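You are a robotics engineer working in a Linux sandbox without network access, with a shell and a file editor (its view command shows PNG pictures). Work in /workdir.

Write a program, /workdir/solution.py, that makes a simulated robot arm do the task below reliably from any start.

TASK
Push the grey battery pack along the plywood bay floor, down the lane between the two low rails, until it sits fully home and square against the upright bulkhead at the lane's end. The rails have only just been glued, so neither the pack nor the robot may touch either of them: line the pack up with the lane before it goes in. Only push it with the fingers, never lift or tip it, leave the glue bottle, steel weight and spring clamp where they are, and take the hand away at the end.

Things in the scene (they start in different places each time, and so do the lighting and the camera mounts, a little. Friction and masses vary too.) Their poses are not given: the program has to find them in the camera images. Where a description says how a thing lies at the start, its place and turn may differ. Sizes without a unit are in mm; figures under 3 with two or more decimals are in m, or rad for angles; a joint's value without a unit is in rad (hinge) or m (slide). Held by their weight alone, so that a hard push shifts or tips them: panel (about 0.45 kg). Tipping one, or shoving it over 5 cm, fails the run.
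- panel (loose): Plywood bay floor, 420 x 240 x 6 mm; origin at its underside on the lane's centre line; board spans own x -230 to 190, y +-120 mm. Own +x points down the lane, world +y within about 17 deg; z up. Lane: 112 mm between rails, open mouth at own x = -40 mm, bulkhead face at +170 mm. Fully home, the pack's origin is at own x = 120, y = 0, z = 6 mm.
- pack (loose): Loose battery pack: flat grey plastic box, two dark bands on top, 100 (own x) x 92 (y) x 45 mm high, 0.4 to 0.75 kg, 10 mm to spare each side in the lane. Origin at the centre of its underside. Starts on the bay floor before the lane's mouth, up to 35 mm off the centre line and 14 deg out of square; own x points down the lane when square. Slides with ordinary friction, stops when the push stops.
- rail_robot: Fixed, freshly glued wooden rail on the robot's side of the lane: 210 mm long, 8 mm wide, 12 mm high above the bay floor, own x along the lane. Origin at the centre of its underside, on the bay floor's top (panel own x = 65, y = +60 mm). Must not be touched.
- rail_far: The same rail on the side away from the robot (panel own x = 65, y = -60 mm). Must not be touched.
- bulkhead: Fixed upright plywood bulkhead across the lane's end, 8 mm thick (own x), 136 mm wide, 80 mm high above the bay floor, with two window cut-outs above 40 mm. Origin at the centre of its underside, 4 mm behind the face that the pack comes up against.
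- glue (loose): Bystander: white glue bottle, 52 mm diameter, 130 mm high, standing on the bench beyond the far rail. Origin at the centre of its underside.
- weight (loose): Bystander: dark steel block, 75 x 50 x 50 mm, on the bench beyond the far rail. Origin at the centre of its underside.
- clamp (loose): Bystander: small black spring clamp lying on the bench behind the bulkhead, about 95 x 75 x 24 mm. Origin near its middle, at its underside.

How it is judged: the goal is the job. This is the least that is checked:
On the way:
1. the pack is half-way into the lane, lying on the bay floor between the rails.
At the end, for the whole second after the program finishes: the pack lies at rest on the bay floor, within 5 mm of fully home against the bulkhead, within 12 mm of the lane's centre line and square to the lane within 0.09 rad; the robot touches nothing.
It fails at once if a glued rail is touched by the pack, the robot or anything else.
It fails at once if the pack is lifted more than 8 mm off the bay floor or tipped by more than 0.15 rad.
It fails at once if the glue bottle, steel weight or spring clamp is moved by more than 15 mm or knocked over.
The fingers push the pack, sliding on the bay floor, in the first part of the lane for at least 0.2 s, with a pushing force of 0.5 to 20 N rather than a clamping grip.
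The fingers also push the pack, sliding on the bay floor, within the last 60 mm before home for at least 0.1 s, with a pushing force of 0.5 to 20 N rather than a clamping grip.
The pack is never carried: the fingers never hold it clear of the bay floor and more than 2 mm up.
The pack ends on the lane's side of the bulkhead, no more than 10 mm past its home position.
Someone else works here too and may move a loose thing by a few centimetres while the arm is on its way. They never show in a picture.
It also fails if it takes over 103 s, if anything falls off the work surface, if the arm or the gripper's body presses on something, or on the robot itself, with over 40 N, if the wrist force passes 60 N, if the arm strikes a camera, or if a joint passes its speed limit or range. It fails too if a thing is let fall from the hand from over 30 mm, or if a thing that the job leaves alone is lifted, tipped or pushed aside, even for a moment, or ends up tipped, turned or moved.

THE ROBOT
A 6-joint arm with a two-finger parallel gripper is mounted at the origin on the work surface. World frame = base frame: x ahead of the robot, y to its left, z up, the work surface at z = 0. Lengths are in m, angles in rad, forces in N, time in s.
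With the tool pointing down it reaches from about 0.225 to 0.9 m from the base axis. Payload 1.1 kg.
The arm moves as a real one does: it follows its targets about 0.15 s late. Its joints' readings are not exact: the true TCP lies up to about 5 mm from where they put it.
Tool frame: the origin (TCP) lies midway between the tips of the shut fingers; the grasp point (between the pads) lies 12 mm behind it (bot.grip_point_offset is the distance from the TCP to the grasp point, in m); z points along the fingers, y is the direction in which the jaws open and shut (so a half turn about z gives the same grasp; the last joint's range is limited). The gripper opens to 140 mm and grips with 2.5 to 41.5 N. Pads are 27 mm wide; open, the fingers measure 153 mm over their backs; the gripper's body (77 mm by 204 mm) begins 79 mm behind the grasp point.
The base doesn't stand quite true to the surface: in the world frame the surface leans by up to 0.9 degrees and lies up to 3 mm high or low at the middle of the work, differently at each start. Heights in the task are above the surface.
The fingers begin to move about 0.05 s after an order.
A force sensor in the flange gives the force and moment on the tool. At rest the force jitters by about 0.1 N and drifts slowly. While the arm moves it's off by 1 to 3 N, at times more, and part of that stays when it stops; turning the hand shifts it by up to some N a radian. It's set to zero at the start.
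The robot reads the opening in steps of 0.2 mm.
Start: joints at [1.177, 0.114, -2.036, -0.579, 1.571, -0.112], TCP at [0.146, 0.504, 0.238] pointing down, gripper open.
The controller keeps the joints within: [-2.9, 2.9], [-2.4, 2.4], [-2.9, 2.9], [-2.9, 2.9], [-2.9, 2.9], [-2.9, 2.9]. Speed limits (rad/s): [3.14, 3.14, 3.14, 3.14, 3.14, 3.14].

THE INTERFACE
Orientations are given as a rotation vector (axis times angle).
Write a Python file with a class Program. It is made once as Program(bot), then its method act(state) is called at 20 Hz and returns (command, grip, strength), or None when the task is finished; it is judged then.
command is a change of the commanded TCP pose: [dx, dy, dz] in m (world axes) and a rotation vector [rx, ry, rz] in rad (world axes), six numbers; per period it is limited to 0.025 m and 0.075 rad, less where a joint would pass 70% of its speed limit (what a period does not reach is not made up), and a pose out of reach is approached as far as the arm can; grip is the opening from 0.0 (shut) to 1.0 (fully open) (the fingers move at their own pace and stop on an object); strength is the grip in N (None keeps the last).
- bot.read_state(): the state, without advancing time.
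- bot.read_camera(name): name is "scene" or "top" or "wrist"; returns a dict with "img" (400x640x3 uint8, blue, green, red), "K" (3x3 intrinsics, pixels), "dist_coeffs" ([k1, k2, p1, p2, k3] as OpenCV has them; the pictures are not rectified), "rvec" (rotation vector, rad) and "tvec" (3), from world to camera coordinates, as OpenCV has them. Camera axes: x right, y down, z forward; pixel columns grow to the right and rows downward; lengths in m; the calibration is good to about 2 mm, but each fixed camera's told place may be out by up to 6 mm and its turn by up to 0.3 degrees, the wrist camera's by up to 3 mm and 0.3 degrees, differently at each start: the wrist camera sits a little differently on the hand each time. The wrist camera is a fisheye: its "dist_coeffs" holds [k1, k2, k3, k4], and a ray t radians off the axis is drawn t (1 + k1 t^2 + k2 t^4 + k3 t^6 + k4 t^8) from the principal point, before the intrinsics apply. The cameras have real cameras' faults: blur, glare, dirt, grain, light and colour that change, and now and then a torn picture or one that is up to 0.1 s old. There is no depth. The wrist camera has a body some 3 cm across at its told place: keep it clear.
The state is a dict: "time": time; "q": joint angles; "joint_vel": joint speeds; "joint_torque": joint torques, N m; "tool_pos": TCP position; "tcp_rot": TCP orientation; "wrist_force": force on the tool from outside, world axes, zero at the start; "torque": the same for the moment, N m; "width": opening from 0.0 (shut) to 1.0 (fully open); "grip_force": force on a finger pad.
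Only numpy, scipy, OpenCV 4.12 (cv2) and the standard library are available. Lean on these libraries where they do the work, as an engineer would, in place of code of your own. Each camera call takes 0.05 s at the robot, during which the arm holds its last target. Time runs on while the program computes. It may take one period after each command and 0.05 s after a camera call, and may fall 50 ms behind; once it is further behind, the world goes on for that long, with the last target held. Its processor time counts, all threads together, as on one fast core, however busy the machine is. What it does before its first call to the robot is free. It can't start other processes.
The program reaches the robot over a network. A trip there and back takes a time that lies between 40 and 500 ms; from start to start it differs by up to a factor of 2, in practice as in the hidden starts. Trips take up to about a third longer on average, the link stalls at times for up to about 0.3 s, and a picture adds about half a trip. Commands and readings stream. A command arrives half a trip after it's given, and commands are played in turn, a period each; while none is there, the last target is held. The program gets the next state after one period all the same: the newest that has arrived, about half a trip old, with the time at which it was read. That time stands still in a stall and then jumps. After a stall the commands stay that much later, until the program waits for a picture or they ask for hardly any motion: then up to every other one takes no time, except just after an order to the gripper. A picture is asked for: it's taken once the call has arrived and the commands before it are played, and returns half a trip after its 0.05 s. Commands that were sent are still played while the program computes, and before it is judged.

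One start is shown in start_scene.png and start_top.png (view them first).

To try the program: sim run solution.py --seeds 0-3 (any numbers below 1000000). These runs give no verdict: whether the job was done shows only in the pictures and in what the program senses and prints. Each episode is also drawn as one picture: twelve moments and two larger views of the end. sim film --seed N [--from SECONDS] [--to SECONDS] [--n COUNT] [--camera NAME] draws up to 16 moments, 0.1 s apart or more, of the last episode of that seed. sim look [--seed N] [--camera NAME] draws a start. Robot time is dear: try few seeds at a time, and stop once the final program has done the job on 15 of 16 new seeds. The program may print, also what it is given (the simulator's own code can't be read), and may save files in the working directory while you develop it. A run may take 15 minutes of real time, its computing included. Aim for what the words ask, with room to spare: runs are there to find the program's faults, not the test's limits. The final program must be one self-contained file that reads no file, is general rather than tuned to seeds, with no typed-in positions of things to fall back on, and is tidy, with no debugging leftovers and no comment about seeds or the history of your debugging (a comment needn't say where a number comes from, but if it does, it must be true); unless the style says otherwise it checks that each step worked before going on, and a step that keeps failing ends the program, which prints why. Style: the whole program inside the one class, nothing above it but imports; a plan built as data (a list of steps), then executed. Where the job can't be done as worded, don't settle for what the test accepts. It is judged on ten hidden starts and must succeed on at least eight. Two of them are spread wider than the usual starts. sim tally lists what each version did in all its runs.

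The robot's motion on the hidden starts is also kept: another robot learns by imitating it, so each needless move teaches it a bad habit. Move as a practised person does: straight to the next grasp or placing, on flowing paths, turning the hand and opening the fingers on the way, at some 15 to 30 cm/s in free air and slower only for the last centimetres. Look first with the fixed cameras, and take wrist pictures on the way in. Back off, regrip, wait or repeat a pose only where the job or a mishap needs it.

View /workdir/start_scene.png

View /workdir/start_top.png

```bash
cd /workdir; ls -la; sim --help; sim run --help; sim look --help; sim film --help; nproc; python3 -c "import cv2,scipy;print(cv2.__version__,scipy.__version__)"
```

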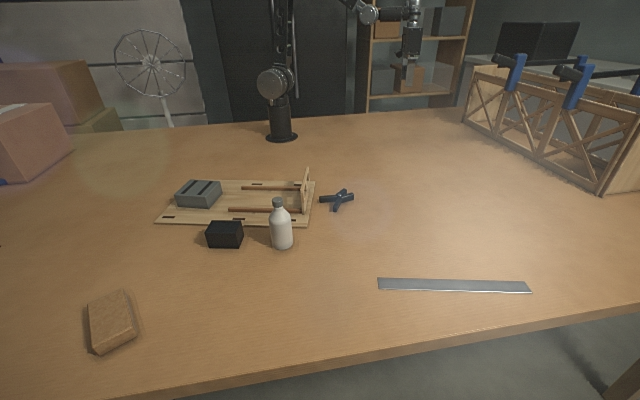

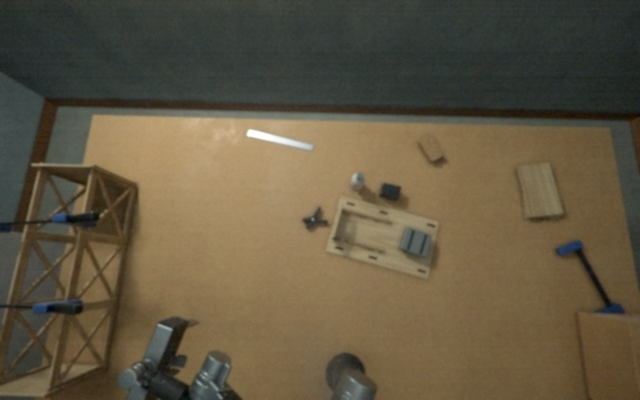

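```text
total 632
drwxr-xr-x  3 agent agent   4096 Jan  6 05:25 .
drwxr-xr-x 23 root  root    4096 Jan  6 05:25 ..
drwxr-xr-x  2 agent agent   4096 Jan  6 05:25 pics
-rw-r--r--  1 agent agent 322782 Jan  1  1970 start_scene.png
-rw-r--r--  1 agent agent 309543 Jan  1  1970 start_top.png
usage: sim [-h] {run,look,film,tally} ...

positional arguments:
  {run,look,film,tally}

options:
  -h, --help            show this help message and exit
usage: sim run [-h] [--seeds SEEDS] [--film] program

positional arguments:
  program

options:
  -h, --help     show this help message and exit
  --seeds SEEDS
  --film
usage: sim look [-h] [--seed SEED] [--camera CAMERA]

options:
  -h, --help       show this help message and exit
  --seed SEED
  --camera CAMERA
usage: sim film [-h] [--seed SEED] [--from START] [--to STOP] [--n N]
                [--camera CAMERA]

options:
  -h, --help       show this help message and exit
  --seed SEED
  --from START
  --to STOP
  --n N
  --camera CAMERA
4
4.12.0 1.16.1
```

```bash
cd /workdir; mkdir -p d; sim look --seed 1 --camera wrist; sim look --seed 1; ls pics
cat > grab.py <<'E'
import numpy as np, pickle, time, os, glob
class Program:
    def __init__(s,bot):
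        s.bot=bot
    def act(s,st):
        out={'st':st}
        for n in ['scene','top','wrist']:
            out[n]=s.bot.read_camera(n); print(n,s.bot.read_state()['time'])
        k=len(glob.glob('d/start*.pkl'))
        pickle.dump(out,open(f'd/start{k}.pkl','wb'))
        if k==0:
            print(st, s.bot.grip_point_offset, [a for a in dir(s.bot) if a[0]!='_'])
            for n in ['scene','top','wrist']: print(n,{a:b for a,b in out[n].items() if a!='img'})
        return None
E
sim run grab.py --seeds 0; ls d pics
```

```text
picture: /workdir/pics/look_1.png
picture: /workdir/pics/look_2.png
look_1.png
look_2.png
seed 0: ran (1.92 s)
  peaks (forces smoothed over 0.04 s; joint_speed as a share of its limit): {'wrist_N': 0.03, 'joint_speed': 0.0}
  printed:
    scene 0.1583
    top 0.3667
    wrist 0.575
    {'time': 0.0, 'q': array([ 1.17699705,  0.11448053, -2.03572466, -0.57775529,  1.57080433,
           -0.11201046]), 'joint_vel': array([ 0.00066556, -0.00041977, -0.00082603, -0.00024882, -0.00129686,
           -0.00023738]), 'joint_torque': array([-1.33003163e-02, -1.28742817e+01,  1.11430338e+01, -2.15711268e+00,
           -7.60605022e-03,  3.86088812e-03]), 'tool_pos': array([0.1458986 , 0.50407419, 0.2379619 ]), 'tcp_rot': array([ 2.51071670e+00,  1.88697386e+00, -2.24359438e-03]), 'wrist_force': array([0., 0., 0.]), 'torque': array([-3.48337114e-05, -4.90121448e-04,  2.96479561e-04]), 'grip_force': 0.0, 'width': 0.9996419364079061} 0.0115 ['MotionError', 'grip_point_offset', 'read_camera', 'read_state']
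    scene {'K': array([[289.15      ,   0.        , 321.62777778],
           [  0.        , 289.15      , 196.1       ],
           [  0.        ,   0.        ,   1.        ]]), 'dist_coeffs': array([0., 0., 0., 0., 0.]), 'rvec': array([ 1.71343135,  1.5183509 , -0.78222028]), 'tvec': array([-0.16356274, -0.30400436,  1.30019001])}
    top {'K': array([[291.93333333,   0.        , 324.3       ],
           [  0.        , 291.93333333, 207.9       ],
           [  0.        ,   0.        ,   1.        ]]), 'dist_coeffs': array([0., 0., 0., 0., 0.]), 'rvec': array([ 2.10837395, -2.12516614,  0.19988582]), 'tvec': array([0.077393  , 0.60771928, 1.06424832])}
    wrist {'K': array([[152.5 ,   0.  , 320.5 ],
           [  0.  , 152.2 , 197.15],
           [  0.  ,   0.  ,   1.  ]]), 'dist_coeffs': array([ 0.1013, -0.0175,  0.    ,  0.    ]), 'rvec': array([-2.87379181,  0.40869391,  0.04943778]), 'tvec': array([0.0221469 , 0.47860168, 0.54173759])}
1 run
d:
start0.pkl

pics:
look_1.png
look_2.png
```

View /workdir/pics/look_1.png

View /workdir/pics/look_2.png

```bash
cd /workdir; sim run grab.py --seeds 1-7 | grep -v "^  p"; cat > v.py <<'E'
import pickle,cv2,numpy as np
from scipy.spatial.transform import Rotation as R
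rows=[]
for k in range(8):
    d=pickle.load(open(f'd/start{k}.pkl','rb'))
    Rt=R.from_rotvec(d['st']['tcp_rot']).as_matrix()
    for n in ['scene','top','wrist']:
        c=d[n];Rc=cv2.Rodrigues(c['rvec'])[0];p=-Rc.T@c['tvec']
        print(k,n,p.round(3),Rc[2].round(2),c['dist_coeffs'],c['K'][0,0])
    print(Rt.T@(p-d['st']['tool_pos']),(Rt.T@Rc.T).round(3).tolist())
    r=[]
    for n in ['scene','top']:
        c=d[n]
        X,Y=np.meshgrid(np.linspace(.2,.85,440),np.linspace(-.5,.3,540),indexing='ij')
        uv=cv2.projectPoints(np.stack([X,Y,0*X+.006],-1).reshape(-1,3),c['rvec'],c['tvec'],c['K'],c['dist_coeffs'])[0].reshape(440,540,2).astype('f4')
        r.append(cv2.remap(c['img'],uv,None,cv2.INTER_CUBIC))
    rows.append(np.hstack(r))
cv2.imwrite('d/a.png',np.hstack([np.vstack(rows[:4]),np.vstack(rows[4:])]))
E
python3 v.py
```

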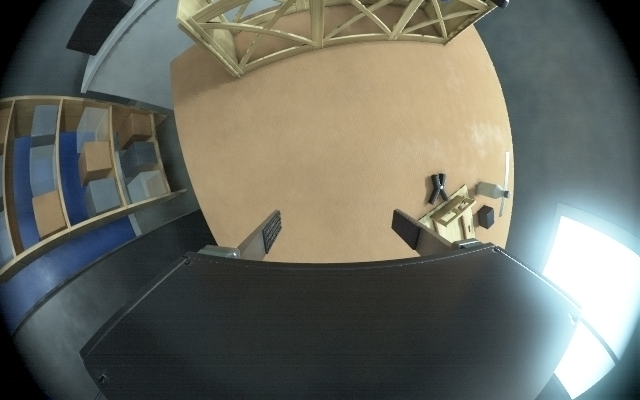

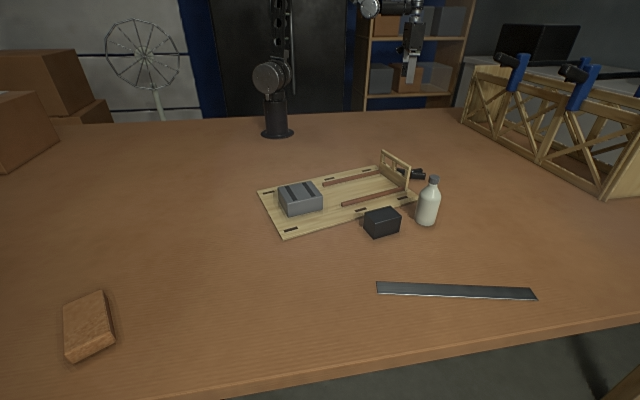

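```text
seed 1: ran (1.87 s)
    scene 0.15
    top 0.3417
    wrist 0.5333
seed 2: ran (2.1 s)
    scene 0.1917
    top 0.45
    wrist 0.7333
seed 3: ran (2.02 s)
    scene 0.175
    top 0.4167
    wrist 0.6583
seed 4: ran (1.87 s)
    scene 0.15
    top 0.3333
    wrist 0.5333
seed 5: ran (1.97 s)
    scene 0.1667
    top 0.3833
    wrist 0.6083
seed 6: ran (1.87 s)
    scene 0.15
    top 0.3333
    wrist 0.525
seed 7: ran (2.09 s)
    scene 0.1917
    top 0.4583
    wrist 0.7167
7 run
0 scene [ 1.253 -0.003  0.49 ] [-0.82  0.11 -0.57] [0. 0. 0. 0. 0.] 289.15000000000003
0 top [0.392 0.067 1.162] [ 0.19  0.01 -0.98] [0. 0. 0. 0. 0.] 291.93333333333334
0 wrist [0.144 0.577 0.412] [-0.07 -0.23 -0.97] [ 0.1013 -0.0175  0.      0.    ] 152.5
[ 0.06898283 -0.02171984 -0.17407408] [[-0.001, -0.972, -0.237], [1.0, -0.001, 0.0], [-0.0, -0.237, 0.972]]
1 scene [ 1.261 -0.02   0.441] [-0.84  0.15 -0.53] [0. 0. 0. 0. 0.] 289.15000000000003
1 top [0.388 0.088 1.183] [ 0.19 -0.   -0.98] [0. 0. 0. 0. 0.] 291.93333333333334
1 wrist [0.144 0.577 0.412] [-0.07 -0.23 -0.97] [ 0.1013 -0.0175  0.      0.    ] 152.5
[ 0.06898068 -0.02171417 -0.17408385] [[-0.001, -0.972, -0.237], [1.0, -0.001, 0.0], [-0.0, -0.237, 0.972]]
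2 scene [ 1.264 -0.011  0.482] [-0.81  0.11 -0.57] [0. 0. 0. 0. 0.] 289.15000000000003
2 top [0.381 0.082 1.181] [ 0.18  0.01 -0.98] [0. 0. 0. 0. 0.] 291.93333333333334
2 wrist [0.144 0.577 0.412] [-0.07 -0.23 -0.97] [ 0.1013 -0.0175  0.      0.    ] 152.5
[ 0.06898587 -0.02171373 -0.17407833] [[-0.001, -0.972, -0.237], [1.0, -0.001, 0.0], [-0.0, -0.237, 0.972]]
3 scene [1.273 0.018 0.472] [-0.84  0.11 -0.53] [0. 0. 0. 0. 0.] 289.15000000000003
3 top [0.385 0.077 1.189] [ 0.19  0.01 -0.98] [0. 0. 0. 0. 0.] 291.93333333333334
3 wrist [0.144 0.576 0.412] [-0.07 -0.23 -0.97] [ 0.1013 -0.0175  0.      0.    ] 152.5
[ 0.06897031 -0.02171357 -0.17406941] [[-0.001, -0.972, -0.237], [1.0, -0.001, 0.0], [-0.0, -0.237, 0.972]]
4 scene [1.271 0.002 0.474] [-0.82  0.09 -0.56] [0. 0. 0. 0. 0.] 289.15000000000003
4 top [0.382 0.092 1.185] [ 0.2  -0.01 -0.98] [0. 0. 0. 0. 0.] 291.93333333333334
4 wrist [0.144 0.577 0.412] [-0.07 -0.23 -0.97] [ 0.1013 -0.0175  0.      0.    ] 152.5
[ 0.06898777 -0.02170733 -0.17407898] [[-0.001, -0.972, -0.237], [1.0, -0.001, 0.0], [-0.0, -0.237, 0.972]]
5 scene [ 1.26  -0.006  0.476] [-0.82  0.13 -0.55] [0. 0. 0. 0. 0.] 289.15000000000003
5 top [0.423 0.07  1.178] [ 0.17  0.   -0.99] [0. 0. 0. 0. 0.] 291.93333333333334
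5 wrist [0.144 0.577 0.412] [-0.07 -0.23 -0.97] [ 0.1013 -0.0175  0.      0.    ] 152.5
[ 0.06898137 -0.02171838 -0.1740813 ] [[-0.001, -0.972, -0.237], [1.0, -0.001, 0.0], [-0.0, -0.237, 0.972]]
6 scene [ 1.244 -0.022  0.453] [-0.83  0.12 -0.55] [0. 0. 0. 0. 0.] 289.15000000000003
6 top [0.362 0.064 1.164] [ 0.21  0.03 -0.98] [0. 0. 0. 0. 0.] 291.93333333333334
6 wrist [0.144 0.576 0.411] [-0.07 -0.23 -0.97] [ 0.1013 -0.0175  0.      0.    ] 152.5
[ 0.0689705  -0.02171331 -0.17405483] [[-0.001, -0.972, -0.237], [1.0, -0.001, 0.0], [-0.0, -0.237, 0.972]]
7 scene [ 1.259 -0.017  0.471] [-0.82  0.13 -0.55] [0. 0. 0. 0. 0.] 289.15000000000003
7 top [0.384 0.084 1.171] [ 0.19 -0.01 -0.98] [0. 0. 0. 0. 0.] 291.93333333333334
7 wrist [0.144 0.577 0.412] [-0.07 -0.23 -0.97] [ 0.1013 -0.0175  0.      0.    ] 152.5
[ 0.06898915 -0.02171096 -0.17407803] [[-0.001, -0.972, -0.237], [1.0, -0.001, 0.0], [-0.0, -0.237, 0.972]]
```

View /workdir/d/a.png

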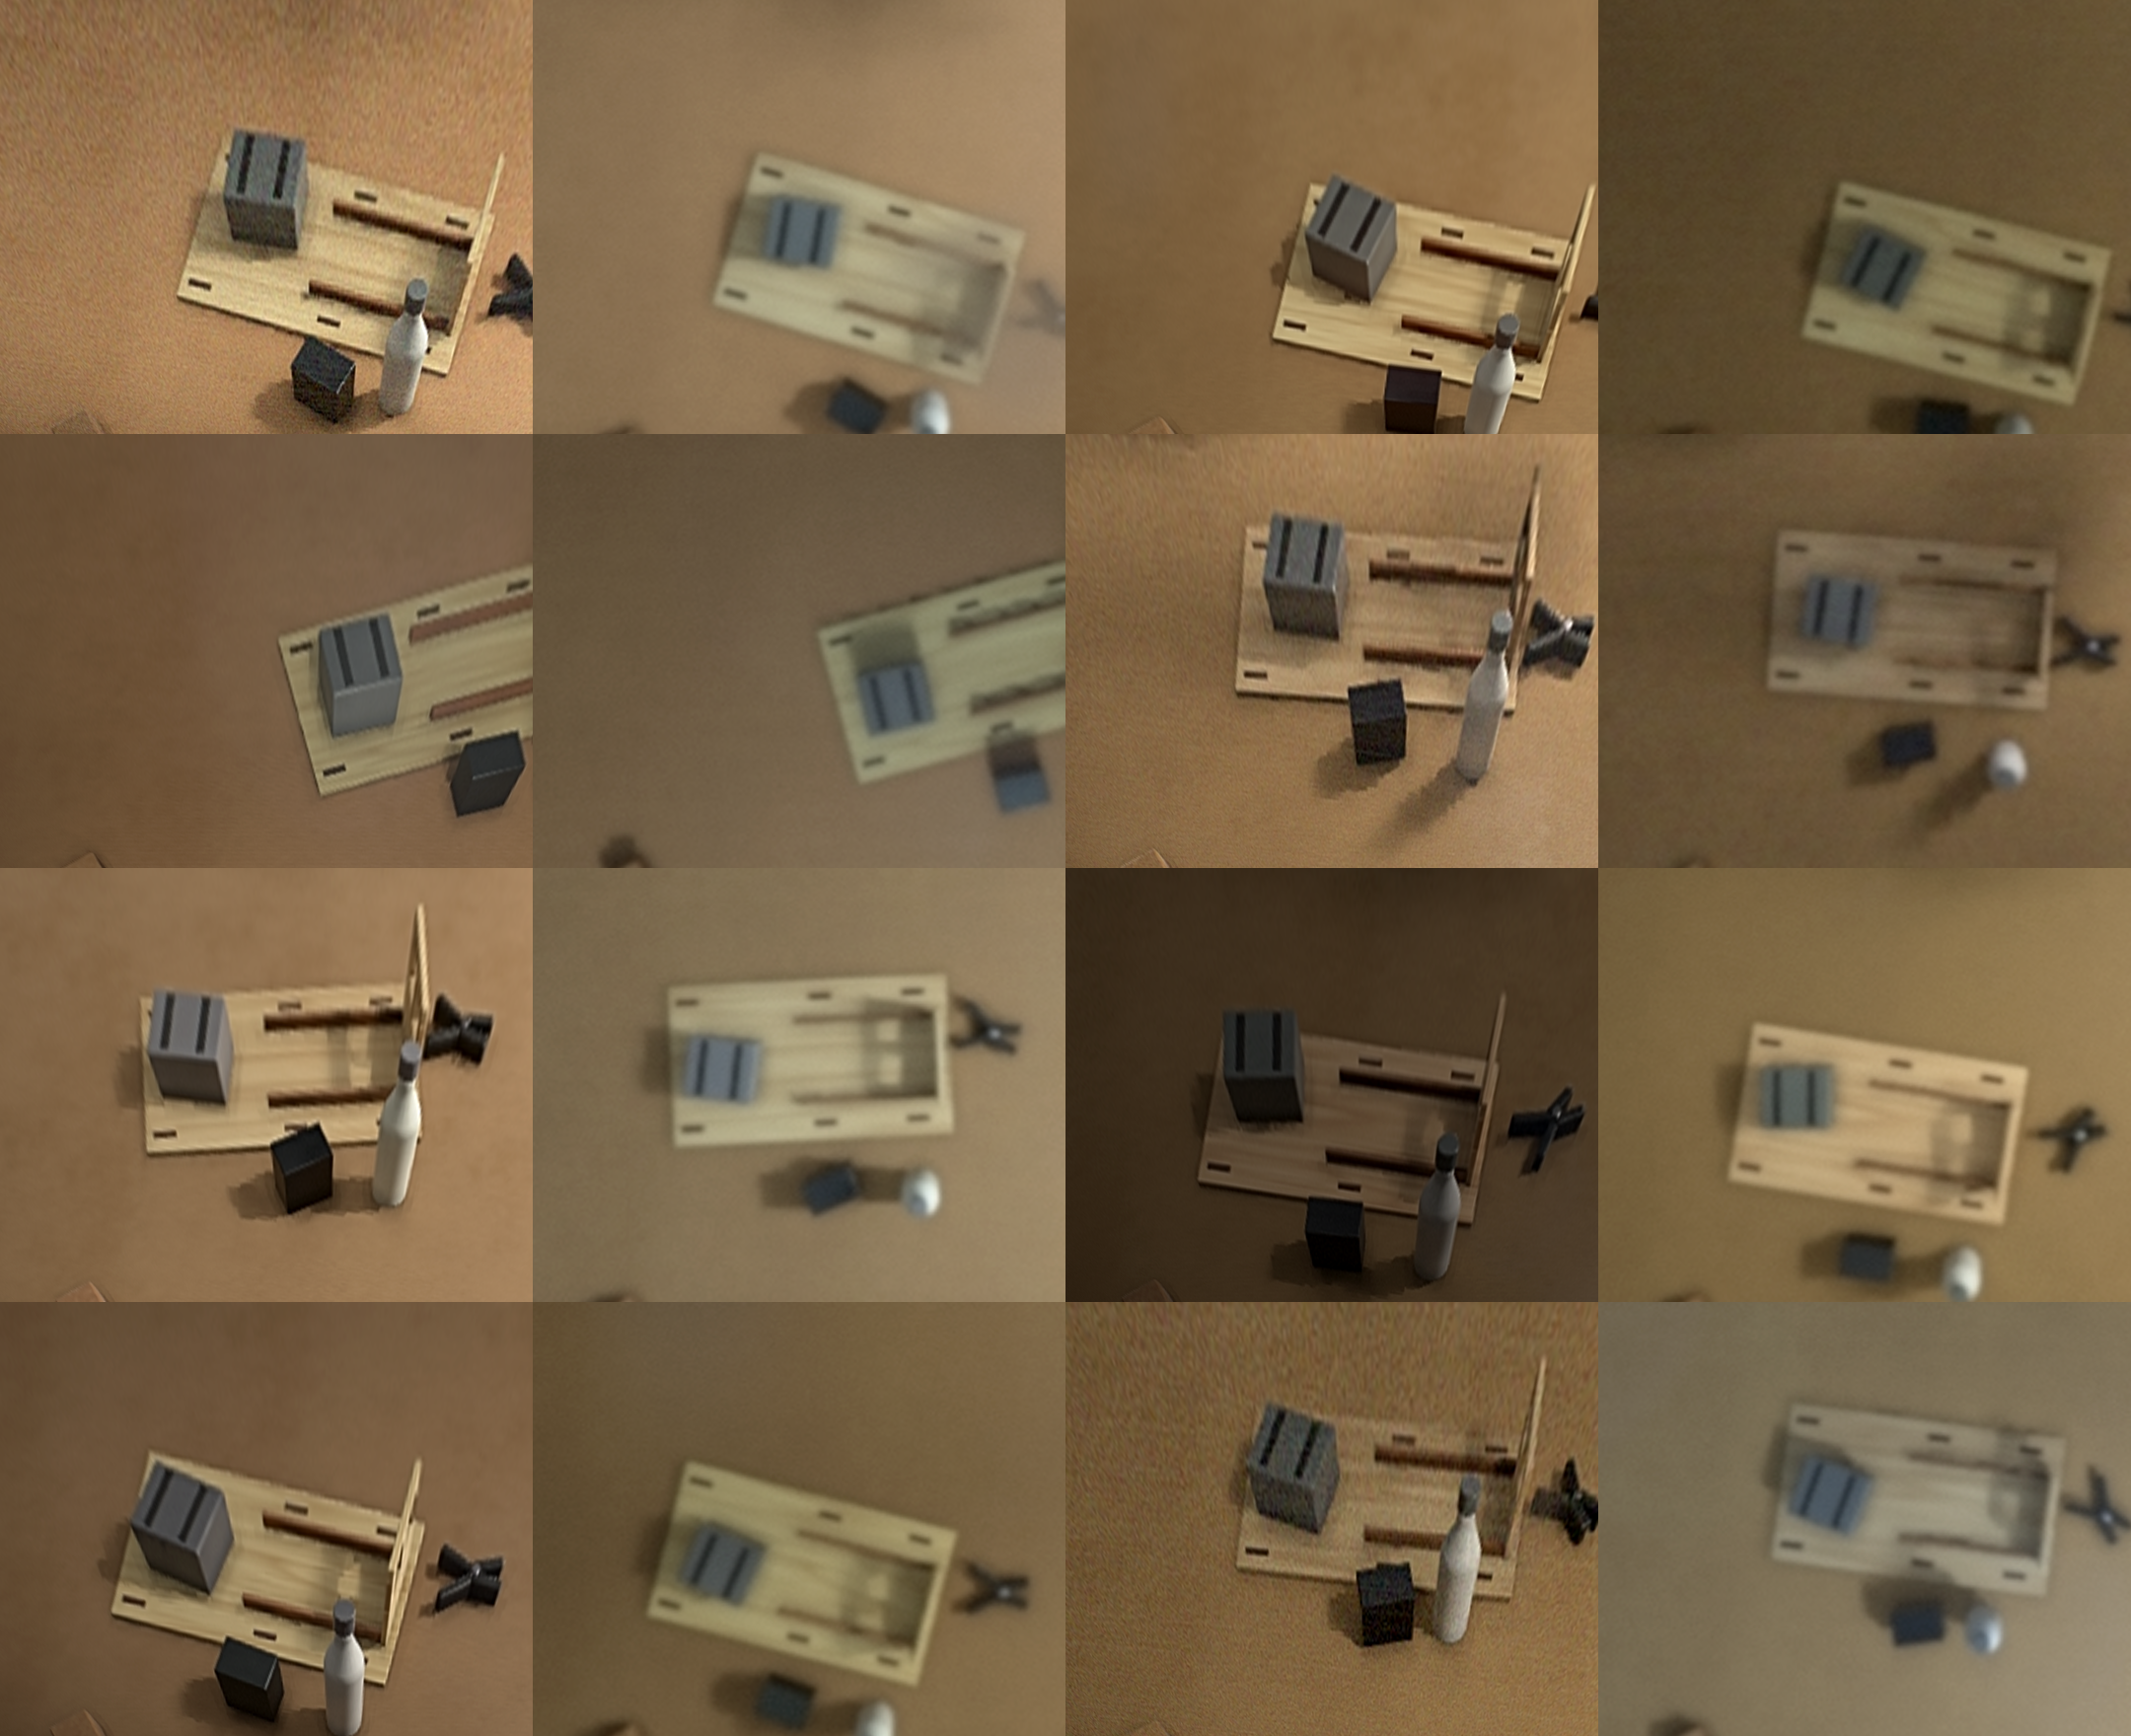

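```bash
cd /workdir; cat > coarse.py <<'E'
import pickle,cv2,numpy as np,time
def rot(a): return np.array([[np.cos(a),-np.sin(a)],[np.sin(a),np.cos(a)]])
def project(c,P):
    q=P@cv2.Rodrigues(c['rvec'])[0].T+c['tvec']
    if len(c['dist_coeffs'])==4:
        return cv2.fisheye.projectPoints(q.reshape(-1,1,3),np.zeros(3),np.zeros(3),c['K'],c['dist_coeffs'])[0].reshape(P.shape[:-1]+(2,))
    return (q[...,:2]/q[...,2:])*np.diag(c['K'])[:2]+c['K'][:2,2]
def band(a,res): return cv2.GaussianBlur(a,(0,0),.003/res)-cv2.GaussianBlur(a,(0,0),.012/res)
PANEL=[(-.02,0,.21,.12,.15)]+[(x,y,.016,.005,-.6) for x in(-.2,0,.14) for y in(-.098,.098)]+[(.065,y,.105,.004,-.15) for y in(-.06,.06)]
PACK=[(0,0,.05,.046,-.4),(-.025,0,.005,.044,-1.2),(.025,0,.005,.044,-1.2)]
def match(cams,model,half,z,cen,span,yaws,res):
    n=np.round((np.array(span)+np.hypot(*half))/res).astype(int)
    X,Y=np.meshgrid(cen[0]+res*np.arange(-n[0],n[0]+1),cen[1]+res*np.arange(-n[1],n[1]+1))
    ims=[]
    for c in cams:
        L=np.log(c['img'].astype('f4').mean(2)+8)
        ims.append(band(cv2.remap(L,project(c,np.stack([X,Y,0*X+z],-1)).astype('f4'),None,cv2.INTER_LINEAR,borderMode=cv2.BORDER_REPLICATE),res))
    m=int(round(np.hypot(*half)/res)); g=np.stack(np.meshgrid(*[res*np.arange(-m,m+1)]*2),-1)
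    best=(-1,)
    for a in yaws:
        p=g@rot(a);T=np.zeros(p.shape[:2],'f4')
        for x,y,hx,hy,v in model:
            w=np.clip((hx-abs(p[...,0]-x))/res+.5,0,1)*np.clip((hy-abs(p[...,1]-y))/res+.5,0,1)
            T+=(w*(v-T)).astype('f4')
        T=band(T,res)
        s=sum(cv2.matchTemplate(np.clip(i,-.12,.12),T,cv2.TM_CCOEFF_NORMED) for i in ims)/len(ims)
        _,v,_,(i,j)=cv2.minMaxLoc(s)
        if v>best[0]: best=(v,X[j+m,i+m],Y[j+m,i+m],a)
    return best
def find(d):
    cams=[d['top'],d['scene']]
    b=match(cams,PANEL,(.24,.13),.006,(.55,0),(.25,.4),np.radians(np.arange(60,121,3)),.004)
    cen=np.array(b[1:3])+rot(b[3])@[-.155,0]
    p=match(cams,PACK,(.055,.05),.051,cen,(.09,.09),b[3]+np.radians(np.arange(-30,31,3)),.002)
    return b,p
if __name__=='__main__':
  for k in range(8):
    d=pickle.load(open(f'd/start{k}.pkl','rb'));t=time.process_time()
    b,p=find(d)
    print(k,np.round(b,3),np.round(p,3),((np.array(p[1:3])-b[1:3])@rot(b[3])).round(3),round(np.degrees(p[3]-b[3])),time.process_time()-t)
E
python3 coarse.py
```

```text
0 [0.182 0.61  0.024 1.257] [ 0.496  0.542 -0.095  1.414] [-0.135  0.028] 9 0.18730722000000005
1 [0.279 0.55  0.176 1.833] [0.271 0.582 0.046 1.833] [-0.134  0.003] 0 0.11270771300000004
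2 [ 0.287  0.486 -0.06   1.623] [ 0.434  0.496 -0.205  1.518] [-0.145 -0.003] -6 0.11759244499999999
3 [ 0.293  0.61  -0.076  1.309] [ 0.429  0.58  -0.208  1.152] [-0.135 -0.005] -9 0.11295414299999995
4 [0.303 0.642 0.06  1.309] [ 0.512  0.594 -0.066  1.1  ] [-0.134  0.014] -12 0.11264248399999999
5 [ 0.33   0.478 -0.008  1.518] [ 0.566  0.46  -0.131  1.414] [-0.124  0.012] -6 0.111837513
6 [ 0.35   0.586 -0.06   1.414] [ 0.557  0.536 -0.193  1.571] [-0.139  0.029] 9 0.11039833199999993
7 [0.316 0.498 0.    1.466] [ 0.509  0.486 -0.146  1.204] [-0.147 -0.003] -15 0.11270758400000003
```

```bash
cd /workdir; (sed '/^if __name__/,$d' coarse.py; cat <<'E'
from scipy.spatial.transform import Rotation as R
import glob
class Program:
    def __init__(s,bot): s.bot=bot; s.g=None; s.log=[]; s.pics=[]
    def act(s,st):
        s.st=st
        if s.g is None:
            s.p=st['tool_pos'].copy(); s.r=R.from_rotvec(st['tcp_rot']); s.g=s.run()
        s.log.append((st,s.p.copy()))
        return next(s.g,None)
    def move(s,p,yaw,w,v):
        r=R.from_euler('z',yaw)*R.from_euler('x',np.pi)
        d=np.array(p)-s.p; dr=(r*s.r.inv()).as_rotvec()
        n=int(max(np.linalg.norm(d)/v*20,np.linalg.norm(dr)/.04,4))
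        u=np.diff((1-np.cos(np.linspace(0,np.pi,n+1)))/2)
        for a in u:
            s.p=s.p+a*d
            yield np.r_[a*d,a*dr],w/.14,20
        s.r=r
        for _ in range(5): yield np.zeros(6),w/.14,20
        c=s.bot.read_camera('wrist'); s.pics.append((c,s.bot.read_state(),s.p.copy(),yaw))
    def run(s):
        d={n:s.bot.read_camera(n) for n in['top','scene']}
        b,p=find(d); print(b,p)
        A=rot(b[3]); W=lambda x,y,z:np.r_[np.array(b[1:3])+A@[x,y],z]
        x,y=(np.array(p[1:3])-b[1:3])@A
        yield from s.move(W(x,y+.1,.18),b[3],.14,.22)
        yield from s.move(W(x,y,.09),p[3],.14,.15)
        yield from s.move(W(x,y,.032),p[3],.14,.08)
        yield from s.move(W(x,np.sign(y)*-.024,.032),b[3],.14,.04)
        yield from s.move(W(x-.085,0,.032),b[3],.14,.1)
        yield from s.move(W(x-.085,0,.032),b[3],.066,.1)
        yield from s.move(W(x-.055,0,.032),b[3],.066,.04)
        yield from s.move(W(x-.035,0,.032),b[3],.066,.04)
        yield from s.move(W(-.07,0,.032),b[3],.066,.05)
        yield from s.move(W(0,0,.032),b[3],.066,.06)
        yield from s.move(W(.04,0,.032),b[3],.066,.05)
        yield from s.move(W(.065,0,.032),b[3],.066,.02)
        pickle.dump((d,b,p,s.pics,s.log),open(f"d/ex{len(glob.glob('d/ex*'))}.pkl",'wb'))
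E
) > ex.py; sim run ex.py --seeds 6; ls pics
python3 -c "
import pickle,cv2,numpy as np
d,b,p,pics,log=pickle.load(open('d/ex0.pkl','rb'))
im=[c[0]['img'][20:300,120:520] for c in pics]
cv2.imwrite('d/a.png',cv2.resize(np.vstack([np.hstack(im[i:i+3]) for i in range(0,12,3)]),None,fx=1.5,fy=1.5,interpolation=cv2.INTER_CUBIC))
for c,st,p,y in pics: print(st['time'],(1e3*(st['tool_pos']-p)).round(1),st['wrist_force'].round(1),st['width'],st['grip_force'])
"
```

```text
seed 6: ran (19.6 s, 0.09 s of it while the program computed)
  peaks (forces smoothed over 0.04 s; joint_speed as a share of its limit): {'wrist_N': 4.81, 'joint_speed': 0.4}
  printed:
    (0.33232519030570984, np.float64(0.47800000000000004), np.float64(-0.008), np.float64(1.5184364492350666)) (0.5660130977630615, np.float64(0.4598879267823437), np.float64(-0.13078757788695894), np.float64(1.413716694115407))
seed 6 drawn, picture: /workdir/pics/film_9_6.png
1 run
film_9_6.png
look_1.png
look_2.png
3.8667 [-0.   0.5  0.3] [-1.6  0.3 -0.7] 0.9996419364079061 0.0
5.15 [-0.1 -0.1  0.7] [-1.2  0.2 -0.4] 0.9996419364079061 0.0
6.3 [0.5 0.1 0.7] [-0.6  0.7  0.5] 0.9996419364079061 0.0
7.5917 [-0.3  0.3 -0.1] [-2.7 -0.2 -0.7] 0.9996419364079061 0.6312353163957596
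8.8833 [0.2 0.5 0.3] [-1.2  0.8  0.1] 0.9996419364079061 0.0
9.525 [0.1 0.2 0.2] [-0.9  0.3 -0. ] 0.47289458607848756 0.0
10.6667 [ 0.  -0.2  0.2] [-1.4 -1.9 -0.2] 0.471211687195646 0.7812396146618994
11.6083 [0.2 0.1 0.2] [-1.5 -1.9  1.1] 0.471211687195646 0.9443343996356646
13.8 [0.1 0.  0.1] [-1.2 -3.4  2.4] 0.471211687195646 1.1801664283848368
15.3833 [-0.3  0.   0.1] [-1.1 -2.4  2.6] 0.471211687195646 1.1638478868553648
16.5917 [0.1 0.1 0.2] [-1.6 -1.7  0.3] 0.471211687195646 0.7517445465380668
18.2583 [ 0.2 -0.1  0.2] [-1.7 -4.8  1.2] 0.471211687195646 2.357611382903997
```

View /workdir/d/a.png

View /workdir/pics/film_9_6.png

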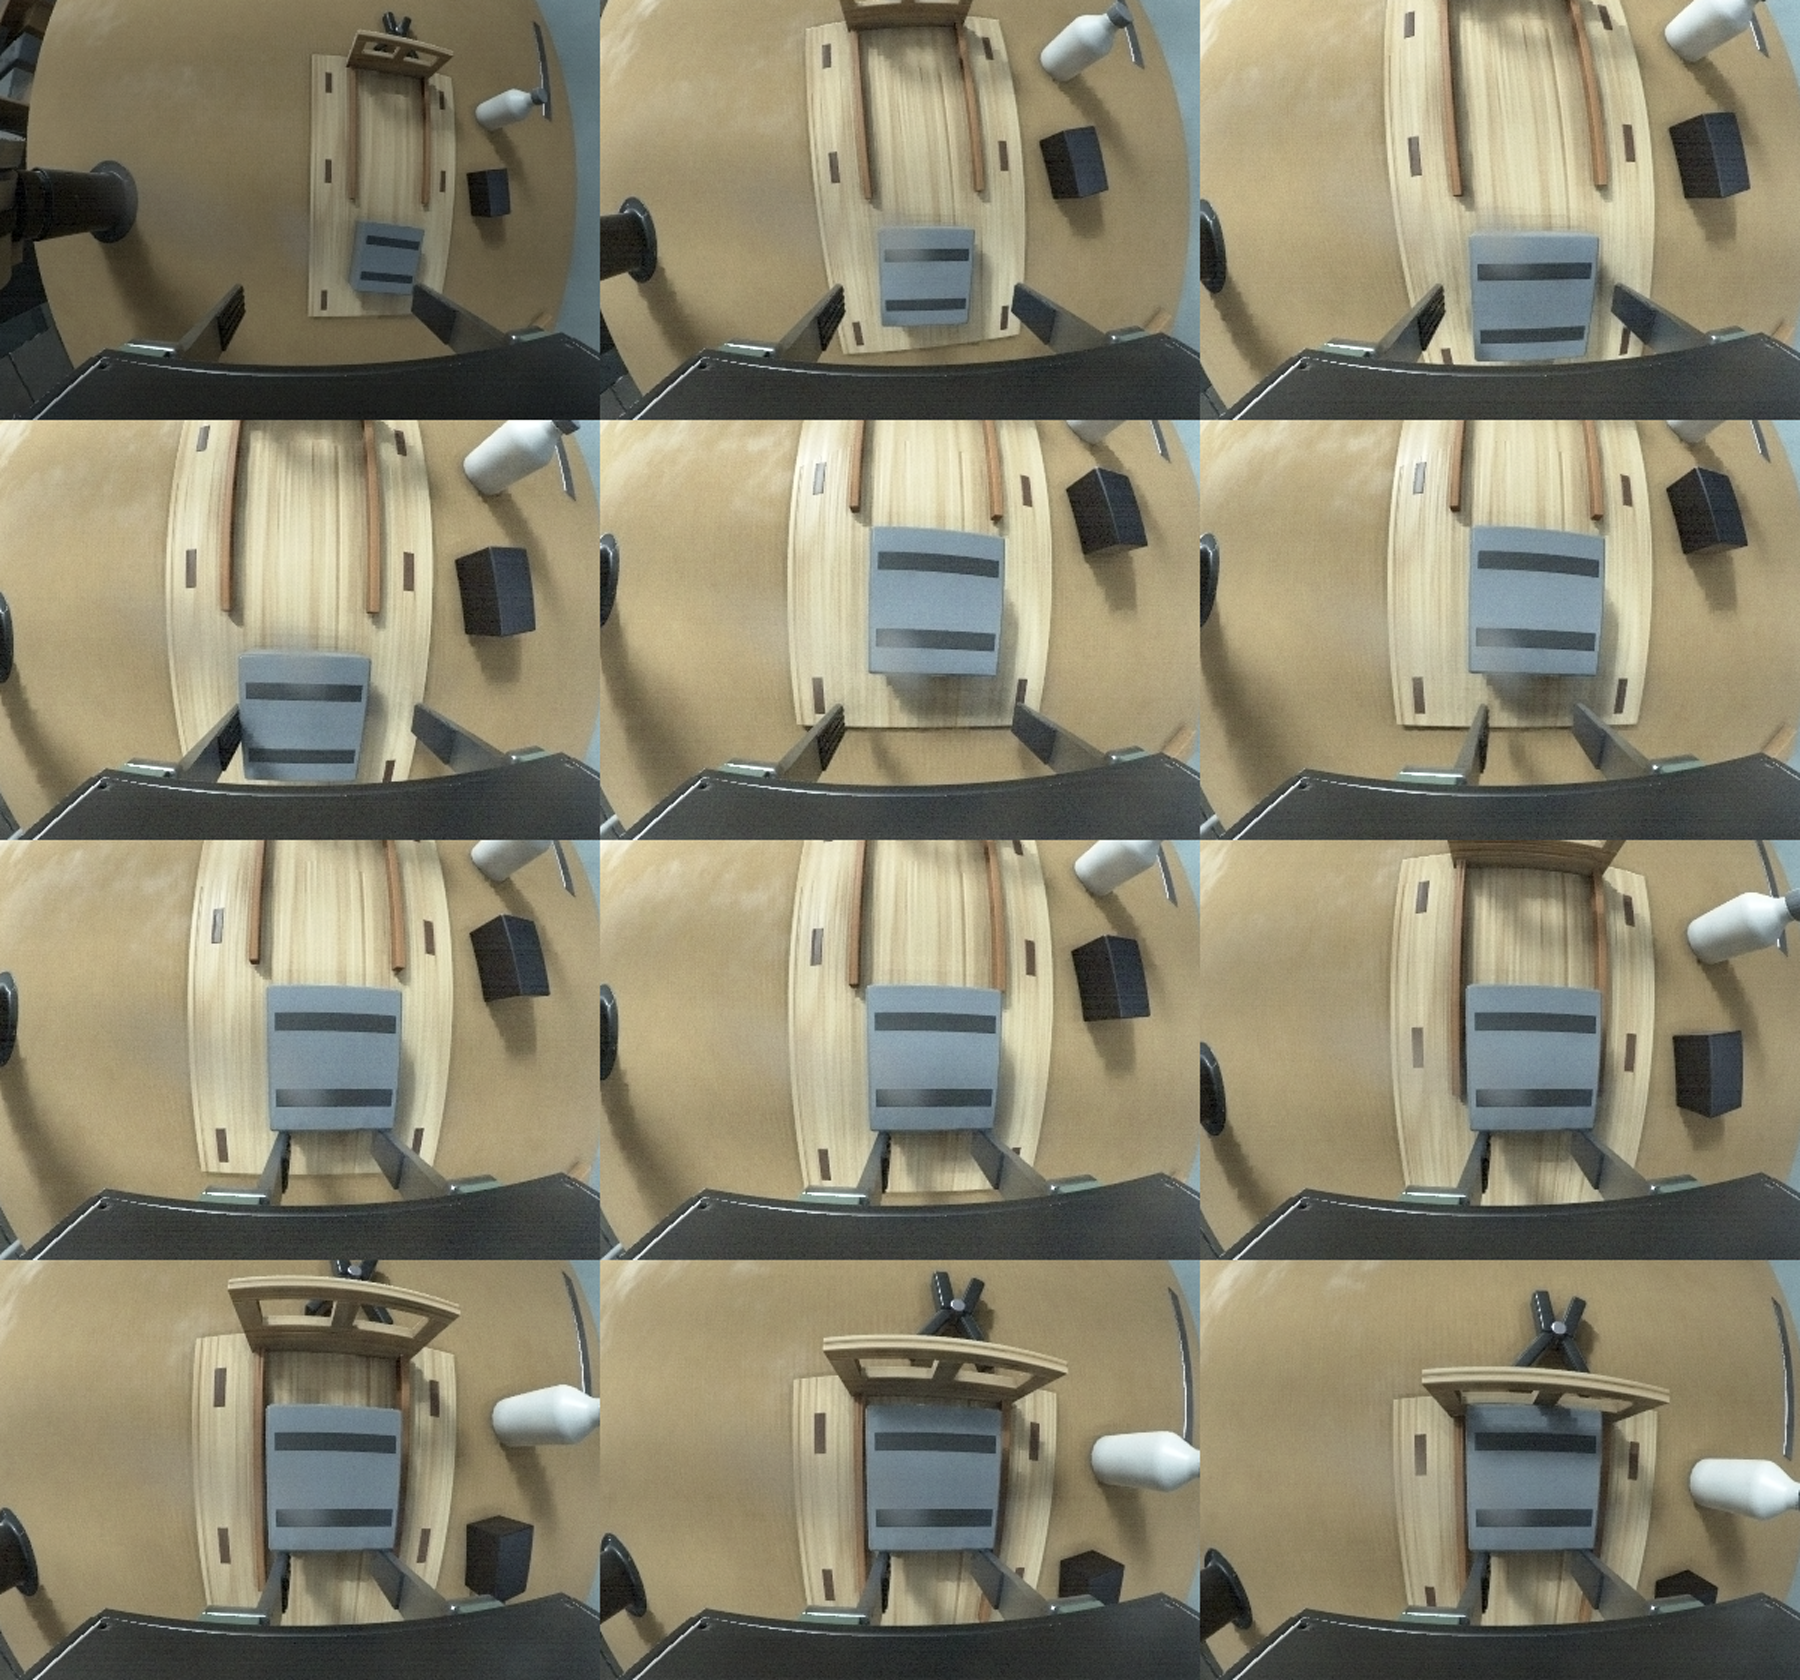

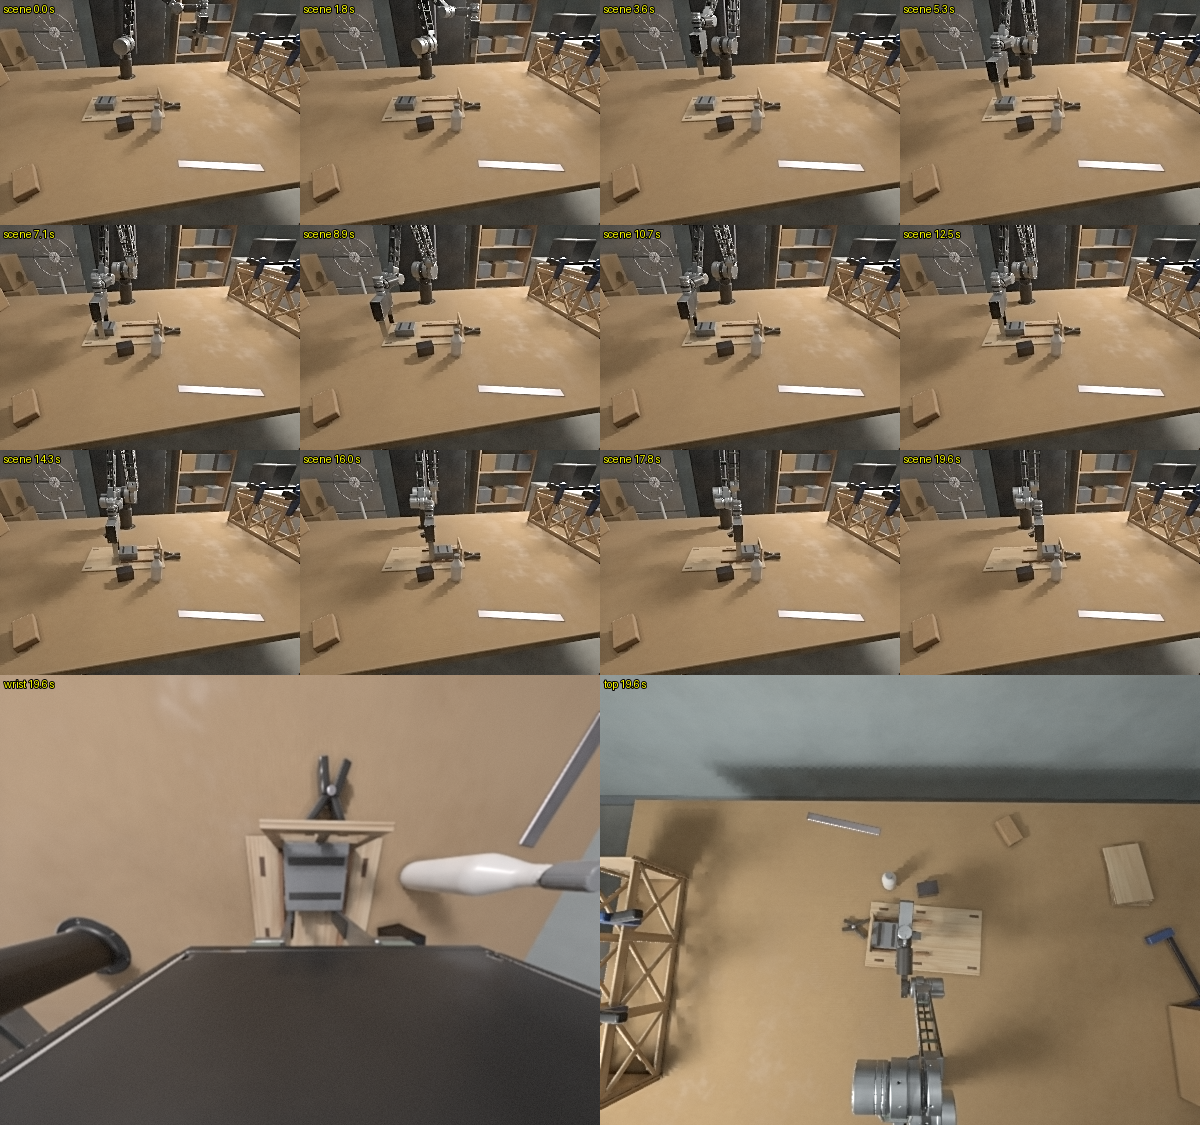

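```bash
cd /workdir; cat > v2.py <<'E'
from coarse import *
d,b,p,pics,log=pickle.load(open('d/ex0.pkl','rb'))
def rect(c,cen,a,z,xr,yr,res):
    X,Y=np.meshgrid(np.arange(*xr,res),np.arange(yr[1],yr[0],-res))
    P=np.stack([X,Y],-1)@rot(a).T+cen
    return cv2.remap(c['img'],project(c,np.dstack([P,0*X+z])).astype('f4'),None,cv2.INTER_CUBIC)
A=[rect(pics[i][0],b[1:3],b[3],.006,(-.25,.25),(-.15,.15),.0005) for i in (1,5)]
B=[rect(pics[i][0],np.array(b[1:3])+rot(b[3])@[x,0],b[3],.051,(-.075,.075),(-.075,.075),.00025) for i,x in ((7,-.1),(9,.06))]
cv2.imwrite('d/a.png',np.hstack([np.vstack(A),np.vstack([x[:600,:600] for x in B])]))
E
python3 v2.py
```

View /workdir/d/a.png

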